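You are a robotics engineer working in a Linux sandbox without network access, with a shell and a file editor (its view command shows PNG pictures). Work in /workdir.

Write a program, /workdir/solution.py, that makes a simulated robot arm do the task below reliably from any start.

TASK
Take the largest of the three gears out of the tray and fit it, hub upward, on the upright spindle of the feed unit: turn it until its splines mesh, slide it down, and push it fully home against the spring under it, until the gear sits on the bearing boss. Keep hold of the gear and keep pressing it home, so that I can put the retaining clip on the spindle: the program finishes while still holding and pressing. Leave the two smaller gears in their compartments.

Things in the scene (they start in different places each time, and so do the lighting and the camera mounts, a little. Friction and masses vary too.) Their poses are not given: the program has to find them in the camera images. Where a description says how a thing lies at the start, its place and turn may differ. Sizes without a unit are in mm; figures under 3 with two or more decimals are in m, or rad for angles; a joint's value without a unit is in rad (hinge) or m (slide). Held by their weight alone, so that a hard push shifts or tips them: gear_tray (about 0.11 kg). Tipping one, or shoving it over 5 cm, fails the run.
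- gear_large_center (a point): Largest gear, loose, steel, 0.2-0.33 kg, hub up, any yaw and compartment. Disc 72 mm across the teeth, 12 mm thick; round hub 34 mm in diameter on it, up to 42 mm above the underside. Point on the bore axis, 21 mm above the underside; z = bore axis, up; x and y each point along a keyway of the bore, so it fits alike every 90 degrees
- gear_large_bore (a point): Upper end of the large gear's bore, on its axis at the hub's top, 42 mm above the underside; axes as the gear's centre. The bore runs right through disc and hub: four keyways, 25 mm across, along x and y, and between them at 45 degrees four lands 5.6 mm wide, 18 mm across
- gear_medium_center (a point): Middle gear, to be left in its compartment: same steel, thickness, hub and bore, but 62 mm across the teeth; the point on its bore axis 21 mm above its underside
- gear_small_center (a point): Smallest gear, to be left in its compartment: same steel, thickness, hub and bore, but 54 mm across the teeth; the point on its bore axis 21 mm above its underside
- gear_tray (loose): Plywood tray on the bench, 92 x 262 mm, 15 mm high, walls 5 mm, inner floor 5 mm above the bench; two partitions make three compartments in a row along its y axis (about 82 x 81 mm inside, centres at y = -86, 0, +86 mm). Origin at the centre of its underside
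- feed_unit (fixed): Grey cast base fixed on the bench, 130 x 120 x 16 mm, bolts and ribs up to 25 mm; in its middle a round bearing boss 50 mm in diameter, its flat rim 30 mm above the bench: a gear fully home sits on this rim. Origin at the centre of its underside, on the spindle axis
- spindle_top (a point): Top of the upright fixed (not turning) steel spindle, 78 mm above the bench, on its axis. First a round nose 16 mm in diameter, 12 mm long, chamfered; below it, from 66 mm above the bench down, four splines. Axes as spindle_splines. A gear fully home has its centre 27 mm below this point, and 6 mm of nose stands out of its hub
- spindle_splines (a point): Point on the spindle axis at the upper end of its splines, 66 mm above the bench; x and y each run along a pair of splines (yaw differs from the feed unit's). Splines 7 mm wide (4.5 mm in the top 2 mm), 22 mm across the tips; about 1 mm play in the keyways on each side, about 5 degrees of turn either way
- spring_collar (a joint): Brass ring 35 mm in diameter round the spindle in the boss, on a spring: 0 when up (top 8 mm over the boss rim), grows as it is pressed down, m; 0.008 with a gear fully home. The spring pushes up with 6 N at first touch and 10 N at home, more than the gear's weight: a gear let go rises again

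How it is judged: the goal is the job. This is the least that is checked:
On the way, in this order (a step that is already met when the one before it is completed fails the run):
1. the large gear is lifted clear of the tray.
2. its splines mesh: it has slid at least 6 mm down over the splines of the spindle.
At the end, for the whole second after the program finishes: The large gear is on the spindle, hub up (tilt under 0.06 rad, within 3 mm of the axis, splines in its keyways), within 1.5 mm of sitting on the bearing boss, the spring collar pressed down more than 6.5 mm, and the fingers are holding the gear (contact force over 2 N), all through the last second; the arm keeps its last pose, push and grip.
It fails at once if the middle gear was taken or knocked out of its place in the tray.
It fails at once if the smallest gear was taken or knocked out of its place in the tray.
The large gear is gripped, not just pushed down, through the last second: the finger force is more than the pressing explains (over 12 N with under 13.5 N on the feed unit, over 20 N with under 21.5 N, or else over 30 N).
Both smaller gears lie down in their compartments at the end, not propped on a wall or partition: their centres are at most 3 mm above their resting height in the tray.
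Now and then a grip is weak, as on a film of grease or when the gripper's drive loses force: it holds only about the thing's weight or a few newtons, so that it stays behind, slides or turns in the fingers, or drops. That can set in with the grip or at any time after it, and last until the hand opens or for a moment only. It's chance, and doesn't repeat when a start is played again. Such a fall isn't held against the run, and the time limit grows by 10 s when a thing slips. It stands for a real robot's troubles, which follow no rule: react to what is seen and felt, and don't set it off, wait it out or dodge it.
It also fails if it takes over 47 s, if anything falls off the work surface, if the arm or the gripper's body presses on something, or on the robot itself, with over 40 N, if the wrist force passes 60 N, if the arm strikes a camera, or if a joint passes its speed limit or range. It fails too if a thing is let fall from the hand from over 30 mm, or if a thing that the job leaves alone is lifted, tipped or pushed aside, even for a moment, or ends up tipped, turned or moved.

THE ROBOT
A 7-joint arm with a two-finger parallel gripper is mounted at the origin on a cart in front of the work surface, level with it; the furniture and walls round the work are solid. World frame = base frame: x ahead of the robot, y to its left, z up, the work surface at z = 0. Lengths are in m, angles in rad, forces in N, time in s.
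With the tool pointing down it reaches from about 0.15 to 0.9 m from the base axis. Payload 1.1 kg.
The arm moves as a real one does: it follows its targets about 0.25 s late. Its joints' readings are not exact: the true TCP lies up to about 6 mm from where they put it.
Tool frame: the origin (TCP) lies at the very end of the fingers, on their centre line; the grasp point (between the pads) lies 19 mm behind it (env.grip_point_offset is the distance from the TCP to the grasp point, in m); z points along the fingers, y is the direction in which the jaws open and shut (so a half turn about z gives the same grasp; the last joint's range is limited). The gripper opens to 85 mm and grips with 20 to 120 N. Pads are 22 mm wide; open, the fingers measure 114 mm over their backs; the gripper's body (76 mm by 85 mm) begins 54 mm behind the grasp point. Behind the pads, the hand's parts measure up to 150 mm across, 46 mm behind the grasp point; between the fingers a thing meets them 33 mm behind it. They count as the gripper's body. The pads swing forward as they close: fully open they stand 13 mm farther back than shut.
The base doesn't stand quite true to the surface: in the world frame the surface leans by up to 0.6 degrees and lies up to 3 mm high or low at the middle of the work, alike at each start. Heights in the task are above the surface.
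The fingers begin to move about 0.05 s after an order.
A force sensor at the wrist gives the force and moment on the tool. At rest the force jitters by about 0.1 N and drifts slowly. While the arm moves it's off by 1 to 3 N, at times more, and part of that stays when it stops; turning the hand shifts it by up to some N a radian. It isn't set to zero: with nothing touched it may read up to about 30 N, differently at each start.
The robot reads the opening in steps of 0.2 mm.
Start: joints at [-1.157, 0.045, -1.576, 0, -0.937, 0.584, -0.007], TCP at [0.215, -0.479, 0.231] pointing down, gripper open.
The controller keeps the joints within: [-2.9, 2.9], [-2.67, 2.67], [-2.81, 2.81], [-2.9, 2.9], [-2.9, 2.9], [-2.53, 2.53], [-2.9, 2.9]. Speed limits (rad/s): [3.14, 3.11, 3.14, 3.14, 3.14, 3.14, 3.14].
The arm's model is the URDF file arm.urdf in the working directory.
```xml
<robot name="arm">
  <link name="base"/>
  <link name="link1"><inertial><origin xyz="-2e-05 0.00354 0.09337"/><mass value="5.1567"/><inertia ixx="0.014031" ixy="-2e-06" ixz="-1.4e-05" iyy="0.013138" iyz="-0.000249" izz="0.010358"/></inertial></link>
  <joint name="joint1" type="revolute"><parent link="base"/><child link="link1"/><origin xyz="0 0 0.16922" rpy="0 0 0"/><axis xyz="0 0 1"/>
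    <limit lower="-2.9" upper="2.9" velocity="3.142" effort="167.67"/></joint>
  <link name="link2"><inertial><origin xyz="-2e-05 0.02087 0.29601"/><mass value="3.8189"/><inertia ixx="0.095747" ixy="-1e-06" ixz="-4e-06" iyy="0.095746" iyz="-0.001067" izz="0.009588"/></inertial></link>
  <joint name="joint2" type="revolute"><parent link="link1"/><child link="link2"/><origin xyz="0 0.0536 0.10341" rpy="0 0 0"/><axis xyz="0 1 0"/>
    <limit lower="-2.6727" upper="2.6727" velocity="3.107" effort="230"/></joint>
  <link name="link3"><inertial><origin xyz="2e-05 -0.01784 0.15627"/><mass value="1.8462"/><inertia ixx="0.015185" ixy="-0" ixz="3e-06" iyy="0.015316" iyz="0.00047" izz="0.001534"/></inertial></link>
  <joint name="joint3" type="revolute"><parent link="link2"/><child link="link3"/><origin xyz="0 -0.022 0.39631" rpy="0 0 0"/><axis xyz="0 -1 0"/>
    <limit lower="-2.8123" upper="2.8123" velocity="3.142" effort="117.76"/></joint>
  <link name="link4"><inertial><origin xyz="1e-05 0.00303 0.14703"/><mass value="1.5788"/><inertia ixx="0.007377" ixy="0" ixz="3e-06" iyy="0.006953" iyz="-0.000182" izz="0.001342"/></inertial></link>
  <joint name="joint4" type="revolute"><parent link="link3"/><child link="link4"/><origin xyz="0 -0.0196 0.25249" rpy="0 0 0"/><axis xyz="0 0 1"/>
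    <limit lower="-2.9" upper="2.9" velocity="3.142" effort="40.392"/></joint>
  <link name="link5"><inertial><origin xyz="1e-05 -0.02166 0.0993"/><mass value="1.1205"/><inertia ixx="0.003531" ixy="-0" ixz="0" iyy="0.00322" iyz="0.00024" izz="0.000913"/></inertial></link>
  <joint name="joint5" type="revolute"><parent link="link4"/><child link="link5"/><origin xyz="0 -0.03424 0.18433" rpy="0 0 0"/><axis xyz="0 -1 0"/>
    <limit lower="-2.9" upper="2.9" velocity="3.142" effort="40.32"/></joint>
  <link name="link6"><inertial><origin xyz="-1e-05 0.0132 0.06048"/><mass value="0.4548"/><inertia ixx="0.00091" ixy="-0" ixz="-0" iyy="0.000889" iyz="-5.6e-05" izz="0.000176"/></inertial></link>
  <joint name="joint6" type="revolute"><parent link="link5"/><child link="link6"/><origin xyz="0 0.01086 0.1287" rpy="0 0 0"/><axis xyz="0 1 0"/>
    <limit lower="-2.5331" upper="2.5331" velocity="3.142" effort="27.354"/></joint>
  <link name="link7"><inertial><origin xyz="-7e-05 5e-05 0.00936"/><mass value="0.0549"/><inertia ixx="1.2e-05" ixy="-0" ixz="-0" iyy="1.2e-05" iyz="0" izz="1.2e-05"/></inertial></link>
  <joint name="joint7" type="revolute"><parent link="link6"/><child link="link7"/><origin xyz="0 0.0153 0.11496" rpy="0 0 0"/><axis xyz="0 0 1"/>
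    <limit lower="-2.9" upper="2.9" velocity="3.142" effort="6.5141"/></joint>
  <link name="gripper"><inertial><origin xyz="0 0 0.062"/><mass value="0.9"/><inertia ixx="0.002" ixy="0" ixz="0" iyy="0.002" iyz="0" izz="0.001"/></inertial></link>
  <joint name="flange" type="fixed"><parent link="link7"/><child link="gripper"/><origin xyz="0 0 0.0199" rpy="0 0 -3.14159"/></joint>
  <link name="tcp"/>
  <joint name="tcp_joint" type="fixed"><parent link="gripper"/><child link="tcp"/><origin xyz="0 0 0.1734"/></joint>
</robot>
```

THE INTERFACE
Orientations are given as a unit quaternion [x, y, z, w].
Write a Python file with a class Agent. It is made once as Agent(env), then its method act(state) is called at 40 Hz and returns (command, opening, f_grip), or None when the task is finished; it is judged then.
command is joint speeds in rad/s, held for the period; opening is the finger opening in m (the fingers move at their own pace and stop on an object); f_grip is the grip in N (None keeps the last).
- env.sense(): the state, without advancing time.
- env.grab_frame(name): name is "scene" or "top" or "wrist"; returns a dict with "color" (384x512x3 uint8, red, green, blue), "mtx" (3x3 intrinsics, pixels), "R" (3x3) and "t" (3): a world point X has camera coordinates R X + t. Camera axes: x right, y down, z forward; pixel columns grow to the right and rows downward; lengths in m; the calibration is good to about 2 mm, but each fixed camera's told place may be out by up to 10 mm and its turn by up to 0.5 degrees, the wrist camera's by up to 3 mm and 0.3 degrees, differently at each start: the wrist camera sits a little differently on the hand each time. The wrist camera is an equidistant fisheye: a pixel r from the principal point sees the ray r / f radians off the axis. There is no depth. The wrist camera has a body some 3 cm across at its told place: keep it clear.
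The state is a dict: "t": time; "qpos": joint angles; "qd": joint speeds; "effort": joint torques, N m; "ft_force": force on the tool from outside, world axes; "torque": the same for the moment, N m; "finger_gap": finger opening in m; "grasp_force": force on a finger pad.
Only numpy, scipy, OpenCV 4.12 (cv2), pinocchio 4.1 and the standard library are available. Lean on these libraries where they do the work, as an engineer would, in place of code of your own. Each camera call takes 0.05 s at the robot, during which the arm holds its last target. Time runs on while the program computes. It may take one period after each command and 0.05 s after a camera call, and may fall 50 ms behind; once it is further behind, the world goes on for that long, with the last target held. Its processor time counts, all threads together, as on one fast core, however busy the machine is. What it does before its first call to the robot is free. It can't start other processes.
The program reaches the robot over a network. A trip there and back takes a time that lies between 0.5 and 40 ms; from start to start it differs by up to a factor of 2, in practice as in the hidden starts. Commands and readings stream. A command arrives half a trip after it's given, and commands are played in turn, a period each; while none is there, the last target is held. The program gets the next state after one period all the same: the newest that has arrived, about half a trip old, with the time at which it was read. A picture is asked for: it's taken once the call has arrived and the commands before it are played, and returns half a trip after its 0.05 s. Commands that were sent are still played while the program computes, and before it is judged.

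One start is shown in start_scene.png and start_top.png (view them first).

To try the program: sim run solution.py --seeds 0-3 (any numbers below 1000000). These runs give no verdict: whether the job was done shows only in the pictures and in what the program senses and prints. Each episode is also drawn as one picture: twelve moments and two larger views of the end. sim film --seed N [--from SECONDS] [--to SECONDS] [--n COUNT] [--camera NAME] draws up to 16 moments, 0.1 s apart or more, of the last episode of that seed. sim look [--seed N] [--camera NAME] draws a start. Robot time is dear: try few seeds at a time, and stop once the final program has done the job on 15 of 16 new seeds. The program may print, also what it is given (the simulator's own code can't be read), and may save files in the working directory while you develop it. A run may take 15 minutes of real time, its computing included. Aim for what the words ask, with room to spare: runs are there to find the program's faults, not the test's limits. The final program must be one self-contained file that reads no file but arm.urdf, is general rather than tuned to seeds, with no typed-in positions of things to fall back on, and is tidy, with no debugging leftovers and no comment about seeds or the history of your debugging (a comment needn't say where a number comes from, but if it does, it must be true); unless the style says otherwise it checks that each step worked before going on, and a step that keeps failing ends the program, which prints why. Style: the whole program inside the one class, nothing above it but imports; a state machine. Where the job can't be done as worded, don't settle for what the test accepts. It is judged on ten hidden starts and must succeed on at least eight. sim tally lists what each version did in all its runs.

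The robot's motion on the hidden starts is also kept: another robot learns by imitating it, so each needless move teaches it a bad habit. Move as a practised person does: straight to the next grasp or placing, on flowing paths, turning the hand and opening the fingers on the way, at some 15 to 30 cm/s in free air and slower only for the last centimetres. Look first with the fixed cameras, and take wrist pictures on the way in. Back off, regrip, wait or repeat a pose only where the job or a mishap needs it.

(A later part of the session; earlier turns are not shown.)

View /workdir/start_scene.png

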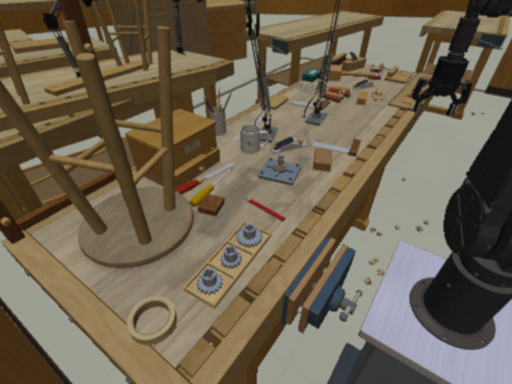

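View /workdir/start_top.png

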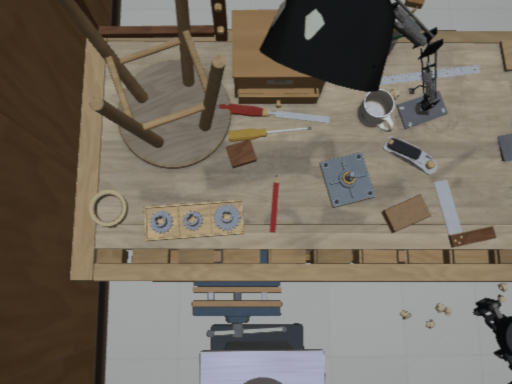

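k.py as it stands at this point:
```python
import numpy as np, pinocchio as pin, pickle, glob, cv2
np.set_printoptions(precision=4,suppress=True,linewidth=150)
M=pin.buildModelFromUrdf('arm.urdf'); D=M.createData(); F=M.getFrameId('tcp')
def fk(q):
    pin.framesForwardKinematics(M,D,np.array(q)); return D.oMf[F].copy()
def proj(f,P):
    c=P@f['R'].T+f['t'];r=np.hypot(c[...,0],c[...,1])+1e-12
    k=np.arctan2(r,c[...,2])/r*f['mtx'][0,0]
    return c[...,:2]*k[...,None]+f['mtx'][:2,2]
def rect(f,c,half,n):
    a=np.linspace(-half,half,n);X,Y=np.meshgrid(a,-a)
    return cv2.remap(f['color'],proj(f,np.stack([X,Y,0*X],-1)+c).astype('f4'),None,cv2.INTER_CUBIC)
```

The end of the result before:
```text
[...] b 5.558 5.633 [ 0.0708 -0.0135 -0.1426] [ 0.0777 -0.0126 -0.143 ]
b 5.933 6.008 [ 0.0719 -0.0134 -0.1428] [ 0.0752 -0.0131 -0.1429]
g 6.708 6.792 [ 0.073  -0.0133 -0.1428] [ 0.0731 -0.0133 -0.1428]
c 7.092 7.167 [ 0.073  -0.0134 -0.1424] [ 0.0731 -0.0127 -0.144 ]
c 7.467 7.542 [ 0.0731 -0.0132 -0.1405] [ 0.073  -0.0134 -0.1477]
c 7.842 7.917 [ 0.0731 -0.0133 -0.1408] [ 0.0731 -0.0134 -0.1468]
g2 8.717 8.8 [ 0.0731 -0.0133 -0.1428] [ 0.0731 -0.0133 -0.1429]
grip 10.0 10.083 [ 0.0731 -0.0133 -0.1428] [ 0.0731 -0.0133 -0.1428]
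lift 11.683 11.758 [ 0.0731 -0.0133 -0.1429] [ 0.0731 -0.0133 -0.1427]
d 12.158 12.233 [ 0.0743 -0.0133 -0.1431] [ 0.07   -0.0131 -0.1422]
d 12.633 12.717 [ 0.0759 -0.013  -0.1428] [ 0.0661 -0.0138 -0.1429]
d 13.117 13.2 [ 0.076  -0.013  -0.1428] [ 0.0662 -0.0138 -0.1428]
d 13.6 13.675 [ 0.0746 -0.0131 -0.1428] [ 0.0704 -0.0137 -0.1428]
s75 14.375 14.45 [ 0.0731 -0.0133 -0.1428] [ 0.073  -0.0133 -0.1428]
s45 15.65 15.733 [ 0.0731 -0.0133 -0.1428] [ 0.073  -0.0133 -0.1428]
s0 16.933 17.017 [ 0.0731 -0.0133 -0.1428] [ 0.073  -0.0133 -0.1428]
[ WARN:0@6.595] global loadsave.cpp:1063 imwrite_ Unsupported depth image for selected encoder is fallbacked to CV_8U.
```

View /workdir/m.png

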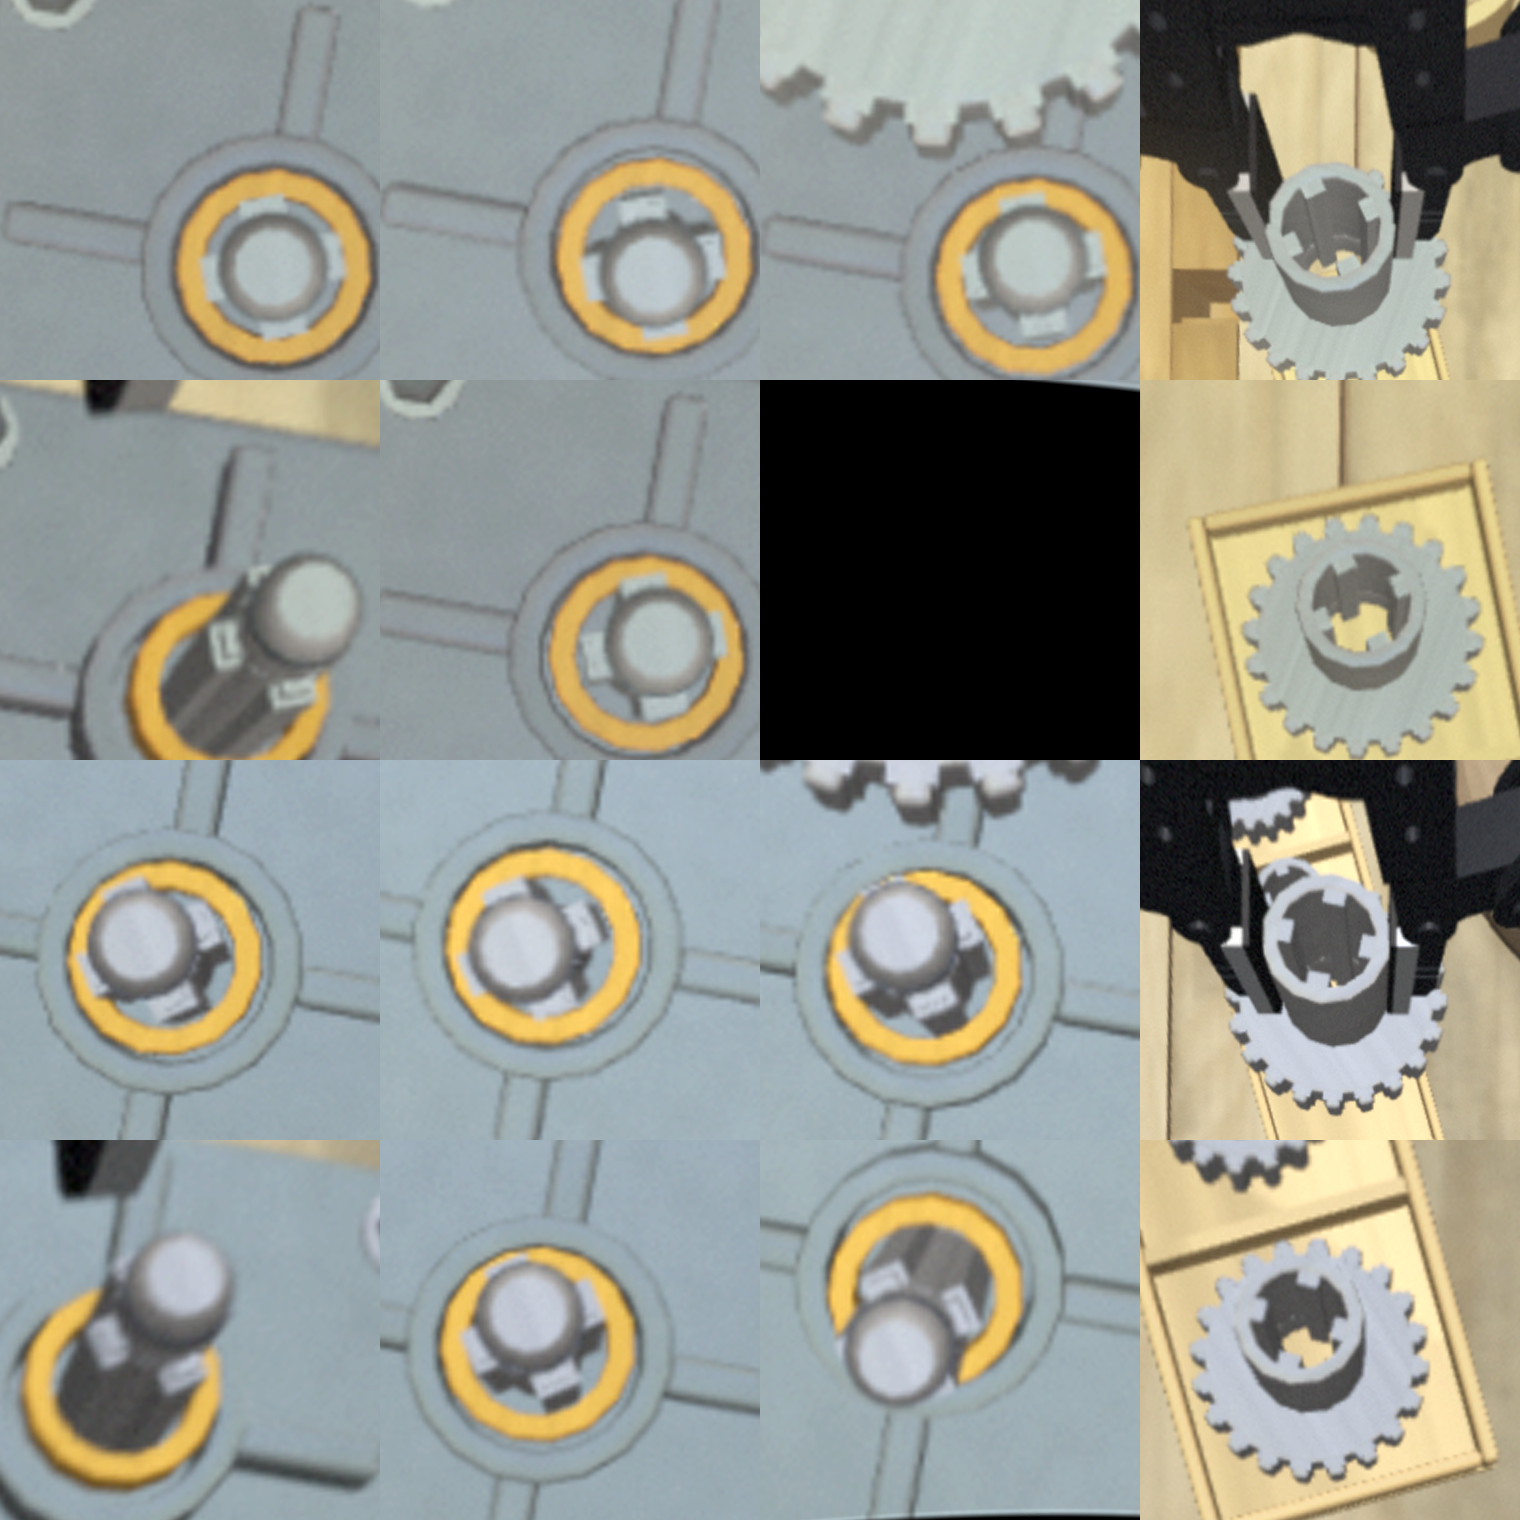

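```bash
cd /workdir; cat > v.py <<'E'
from k import *
from scipy.optimize import least_squares
import time
def steel(f):
    c=f['color'].astype('f4');return 2*c[...,2]-c[...,0]
def samp(img,uv): return cv2.remap(img,uv.astype('f4'),None,cv2.INTER_CUBIC,borderMode=cv2.BORDER_REPLICATE)
def arc(r,z,a,s=1):
    c,n=np.cos(a),np.sin(a);return np.c_[r*c,r*n,0*a+z,s*c,s*n,0*a]
def rot(E,angs):
    return np.vstack([(E.reshape(-1,3)@pin.rpy.rpyToMatrix(0,0,a).T).reshape(-1,6) for a in angs])
Q=np.arange(4)*np.pi/2
def hubmodel():
    land=np.array([[.009,y,.042,-1,0,0] for y in np.linspace(-.0018,.0018,4)]+[[x,s*.0028,.042,0,s,0] for x in(.0098,.0105,.0112) for s in(-1,1)])
    return [arc(.017,.042,np.linspace(0,2*np.pi,64,endpoint=False)),rot(arc(.0125,.042,np.linspace(-.42,.42,9),-1),Q),rot(land[:4],Q+np.pi/4),rot(land[4:],Q+np.pi/4)]
def fit(f,img,T,E,reach=(5,3,2),tilt=.01):
    for w in reach:
        P=E[:,:3]@T.rotation.T;N=E[:,3:]@T.rotation.T;c=T.translation
        uv=proj(f,P+c);tg=proj(f,P+c+1e-4*np.cross(T.rotation[:,2],N))-uv
        n=np.c_[-tg[:,1],tg[:,0]];n/=np.linalg.norm(n,axis=1)[:,None]
        s=np.arange(-w-1,w+1.01,.25);pr=samp(img,uv[:,None]+s[:,None]*n[:,None]);g=pr[:,:-6]-pr[:,6:];s=s[3:-3]
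        k=g[:,1:-1].argmax(1)+1;i=np.arange(len(k));a,b,cc=g[i,k-1],g[i,k],g[i,k+1]
        ok=(b>12)&(b>=a)&(b>=cc);d=s[k]+.125*(a-cc)/np.minimum(a-2*b+cc,-1e-6)
        tgt=uv+d[:,None]*n
        def res(x):
            R=pin.exp3(x[3:]);return np.r_[((proj(f,P[ok]@R.T+c+x[:3])-tgt[ok])*n[ok]).sum(1),(R@T.rotation)[:2,2]/tilt*.3]
        o=least_squares(res,np.zeros(6),loss='cauchy',f_scale=w/5,x_scale=[.001]*3+[.03]*3,max_nfev=8,ftol=1e-3)
        T=pin.SE3(pin.exp3(o.x[3:])@T.rotation,c+o.x[:3])
    r=np.full(len(E),np.nan);r[ok]=-o.fun[:-2];return T,r
def plane(f,img,c,half,st):
    a=np.arange(-half,half+1)*st;X,Y=np.meshgrid(a,a,indexing='ij');return samp(img,proj(f,np.stack([X,Y,0*X],-1)+c))
def ringfind(f,img,c,r0,r1,r2,half,sign=1):
    a=np.arange(-r2,r2+1);r=np.hypot(*np.meshgrid(a,a));t=(np.clip(r-r0+.5,0,1)*np.clip(r1-r+.5,0,1)).astype('f4')
    m=cv2.matchTemplate(plane(f,img,c,half+r2,.001),sign*t,cv2.TM_CCOEFF_NORMED);k=np.unravel_index(m.argmax(),m.shape)
    return c+np.r_[np.array(k)-half,0]*.001,m.max()
def harm(f,img,T,r,z,n):
    a=np.linspace(0,2*np.pi,360,endpoint=False);v=samp(img,proj(f,arc(r,z,a)[:,:3]@T.rotation.T+T.translation)[None])[0]
    return ((v-v.mean())*np.exp(1j*n*a)).mean()
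if __name__=='__main__':
  out=[]
  for n in sorted(glob.glob('data/p1*')):
    log,fr=pickle.load(open(n,'rb'));t={f['tag']:f for f in fr}
    fu=fk(t['s0']['st']['qpos']).translation;g=fk(t['grip']['st']['qpos']).translation
    f=t['g'];CT=fk(f['st']['qpos']).inverse()*pin.SE3(f['R'].T,-f['R'].T@f['t'])
    H=hubmodel();E=np.vstack(H)
    for f in fr[1:-2]:
        if f['tag'] in('a','sp'):continue
        tool=pin.SE3(f['R'].T,-f['R'].T@f['t'])*CT.inverse();held=f['tag'] not in('b','g','c','g2')
        t0=time.time();img=steel(f);c=tool.translation+[0,0,.021] if held else np.r_[g[:2],.047]
        c,sc=ringfind(f,img,c,12,17,19,20);T=pin.SE3(np.eye(3),c-[0,0,.042]);y=np.angle(-harm(f,img,T,.0107,.042,4))/4
        T.rotation=pin.rpy.rpyToMatrix(0,0,y);T,r=fit(f,img,T,E)
        print(f['tag'],round(sc,2),1e3*(tool.actInv(T.translation) if held else T.translation),np.degrees(pin.rpy.matrixToRpy(T.rotation)).round(1),np.mean(abs(r)<.6).round(2),[np.nanmedian(x).round(2).item() for x in np.split(r,np.cumsum([len(h) for h in H])[:-1])],np.argmax([abs(harm(f,img,T,.0345,.012,k)) for k in range(12,30)])+12,np.angle(harm(f,img,T,.0345,.012,22)).round(2),round(time.time()-t0,3))
        if f['tag']=='g2': out.append(rect(f,T.translation+[0,0,.012],.04,801))
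    f=t['sp'];c,sc=ringfind(f,steel(f),np.r_[fu[:2],.038],13,17.5,21,25,-1);print(c,sc);out.append(rect(f,np.r_[c[:2],.016],.08,801))
  cv2.imwrite('m.png',cv2.convertScaleAbs(np.vstack([np.hstack(out[:2]),np.hstack(out[2:])])[...,::-1],alpha=1.4))
E
OMP_NUM_THREADS=1 python3 v.py
```

View /workdir/m.png

```text
b 0.15 [500.3061 226.2744   5.    ] [  0.    0.  -37.7] 0.0 [nan, nan, nan, nan] 24 2.16 0.07
b 0.16 [ 448.4405  212.6411 -159.5873] [ -0.    0.  -66.6] 0.05 [-1.04, -0.07, -0.56, 0.01] 13 -2.78 0.057
b 0.1 [456.1035 199.4168   5.7261] [-0.  -0.   9.6] 0.0 [nan, nan, nan, nan] 16 1.05 0.037
b 0.1 [481.3751 201.9368  14.19  ] [-0.6  0.1 26.9] 0.06 [0.1, 0.39, -0.24, 0.72] 18 -1.7 0.036
b 0.62 [490.7398 201.9833   7.171 ] [  0.   -0.4 -21.3] 0.86 [-0.16, -0.33, -0.05, 0.21] 20 0.9 0.019
b 0.47 [490.516  201.4171   7.3702] [  0.2   0.2 -21.2] 0.65 [-0.39, -0.38, -0.09, 0.21] 20 -1.96 0.026
g 0.41 [490.4067 208.7622   3.1533] [  8.    3.2 -20.8] 0.61 [-0.27, -0.61, -0.2, 0.14] 22 -2.41 0.026
c 0.41 [490.5964 201.0606   7.775 ] [  0.2   0.1 -21.2] 0.59 [-0.58, -0.37, -0.06, 0.11] 20 -2.01 0.024
c 0.44 [490.5359 203.3455   6.4552] [  2.6   1.2 -21.2] 0.56 [-0.45, -0.58, -0.17, 0.18] 20 -1.88 0.028
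c 0.49 [490.9618 199.9941   8.7272] [ -0.3  -0.3 -21.2] 0.54 [-0.65, -0.53, -0.09, 0.15] 20 -2.11 0.036
g2 0.52 [490.7555 200.038    8.1237] [ -0.5  -0.1 -21.1] 0.56 [-0.49, -0.89, -0.28, 0.29] 20 -0.0 0.025
grip 0.61 [ 9.8531 -1.8692 19.4919] [  0.    0.  -20.1] 0.69 [-0.44, -0.87, -0.31, 0.28] 20 2.0 0.027
lift 0.6 [ 9.303  -2.1218 20.6002] [  0.2  -0.1 -20.3] 0.65 [-0.23, -0.99, -0.42, 0.28] 20 1.87 0.024
d 0.6 [ 9.2939 -2.131  20.5626] [  0.4  -0.2 -20.1] 0.65 [-0.24, -1.01, -0.29, 0.3] 20 2.33 0.022
d 0.6 [ 9.2875 -2.1063 20.5646] [  0.3  -0.1 -20.1] 0.65 [-0.25, -1.01, -0.33, 0.3] 20 1.78 0.025
d 0.57 [ 9.4252 -2.0301 20.3927] [  0.1  -0.  -19.9] 0.59 [-0.25, -0.96, -0.27, 0.28] 20 1.83 0.023
d 0.59 [ 9.4222 -2.0031 20.5248] [  0.1  -0.  -20.2] 0.65 [-0.24, -0.98, -0.36, 0.29] 20 1.88 0.022
s75 0.55 [ 9.2213 -2.1103 20.4   ] [  0.5  -0.1 -20.4] 0.67 [-0.31, -0.97, -0.27, 0.29] 20 1.87 0.029
s45 0.6 [ 9.246  -2.2172 20.484 ] [  0.4  -0.2 -20.3] 0.68 [-0.28, -0.93, -0.41, 0.33] 20 1.55 0.023
s0 0.61 [ 9.3771 -2.0136 20.4667] [  0.    0.  -19.9] 0.63 [-0.25, -0.9, -0.37, 0.4] 20 1.87 0.021
[ 0.5896 -0.1922  0.038 ] 0.91412246
b 0.19 [594.8335  11.8079  27.694 ] [ -4.4  -2.4 -27.4] 0.16 [-0.08, -0.14, -1.84, 0.04] 13 3.08 0.036
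b 0.18 [598.9094  45.5345  12.1766] [ -0.2  -0.1 -27.4] 0.14 [-0.02, 1.12, -0.31, 0.05] 17 -2.46 0.028
b 0.27 [576.1017  62.2201   0.219 ] [-1.3  3.1 33.8] 0.56 [-0.07, -0.14, -0.08, -0.15] 19 2.47 0.028
b 0.63 [577.8953  60.7559   4.1723] [ 0.3 -0.3 31.4] 0.9 [-0.19, -0.46, -0.02, 0.28] 20 -1.54 0.024
b 0.56 [578.1444  58.6827   6.3004] [ 0.2 -0.6 31. ] 0.79 [-0.3, -0.33, 0.02, 0.22] 20 -1.12 0.021
b 0.5 [577.6359  58.0007   6.1634] [ 0.1 -0.1 31.6] 0.65 [-0.39, -0.33, -0.01, 0.24] 20 2.66 0.034
g 0.48 [577.3955  57.8902   5.9716] [ 0.4  0.  31.4] 0.67 [-0.42, -0.37, -0.11, 0.2] 20 2.65 0.035
c 0.48 [577.5723  57.5519   6.5833] [ 0.2 -0.1 31.6] 0.65 [-0.44, -0.32, -0.03, 0.23] 20 2.75 0.028
c 0.51 [577.8162  57.4936   6.4427] [ 0.1 -0.3 31.5] 0.66 [-0.41, -0.38, 0.07, 0.26] 20 3.0 0.028
c 0.55 [577.7535  57.6908   5.7228] [ 0.1 -0.1 31.3] 0.64 [-0.39, -0.64, -0.16, 0.37] 20 -0.77 0.02
g2 0.58 [577.8552  57.1613   6.5439] [-0.2 -0.  31.5] 0.62 [-0.38, -0.72, -0.15, 0.33] 20 -0.8 0.017
grip 0.78 [-2.9511  0.0146 20.5405] [-0.  -0.4 33.4] 0.69 [-0.27, -0.77, -0.2, 0.32] 20 -0.33 0.019
lift 0.74 [-2.7653  0.0177 20.5914] [-0.1 -0.2 33.5] 0.66 [-0.32, -0.74, -0.17, 0.38] 20 -0.58 0.019
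d 0.75 [-2.9628  0.2275 20.582 ] [ 0.1 -0.2 33.6] 0.64 [-0.29, -0.75, -0.16, 0.34] 20 -0.27 0.021
d 0.72 [-2.8244  0.0166 20.4772] [-0.  -0.2 33.5] 0.62 [-0.28, -0.81, -0.16, 0.4] 20 -0.38 0.018
d 0.78 [-2.728  -0.0164 20.7458] [-0.3 -0.2 33.5] 0.67 [-0.26, -0.85, -0.18, 0.4] 20 -0.92 0.021
d 0.78 [-2.7589  0.0486 20.8106] [-0.3 -0.1 33.4] 0.65 [-0.24, -0.82, -0.2, 0.38] 20 -0.56 0.018
s75 0.78 [-2.7538 -0.0024 20.6985] [-0.3 -0.2 33.5] 0.67 [-0.27, -0.82, -0.2, 0.42] 20 -0.3 0.018
s45 0.77 [-2.7798 -0.0905 20.5712] [-0.2 -0.3 33.5] 0.62 [-0.27, -0.81, -0.14, 0.42] 20 -0.65 0.018
s0 0.72 [-2.93    0.1293 20.6534] [ 0.  -0.2 33.3] 0.71 [-0.25, -0.8, -0.17, 0.31] 20 -0.78 0.017
[ 0.5671 -0.1609  0.038 ] 0.8412658
/workdir/v.py:51: RuntimeWarning: All-NaN slice encountered
  print(f['tag'],round(sc,2),1e3*(tool.actInv(T.translation) if held else T.translation),np.degrees(pin.rpy.matrixToRpy(T.rotation)).round(1),np.mean(abs(r)<.6).round(2),[np.nanmedian(x).round(2).item() for x in np.split(r,np.cumsum([len(h) for h in H])[:-1])],np.argmax([abs(harm(f,img,T,.0345,.012,k)) for k in range(12,30)])+12,np.angle(harm(f,img,T,.0345,.012,22)).round(2),round(time.time()-t0,3))
```

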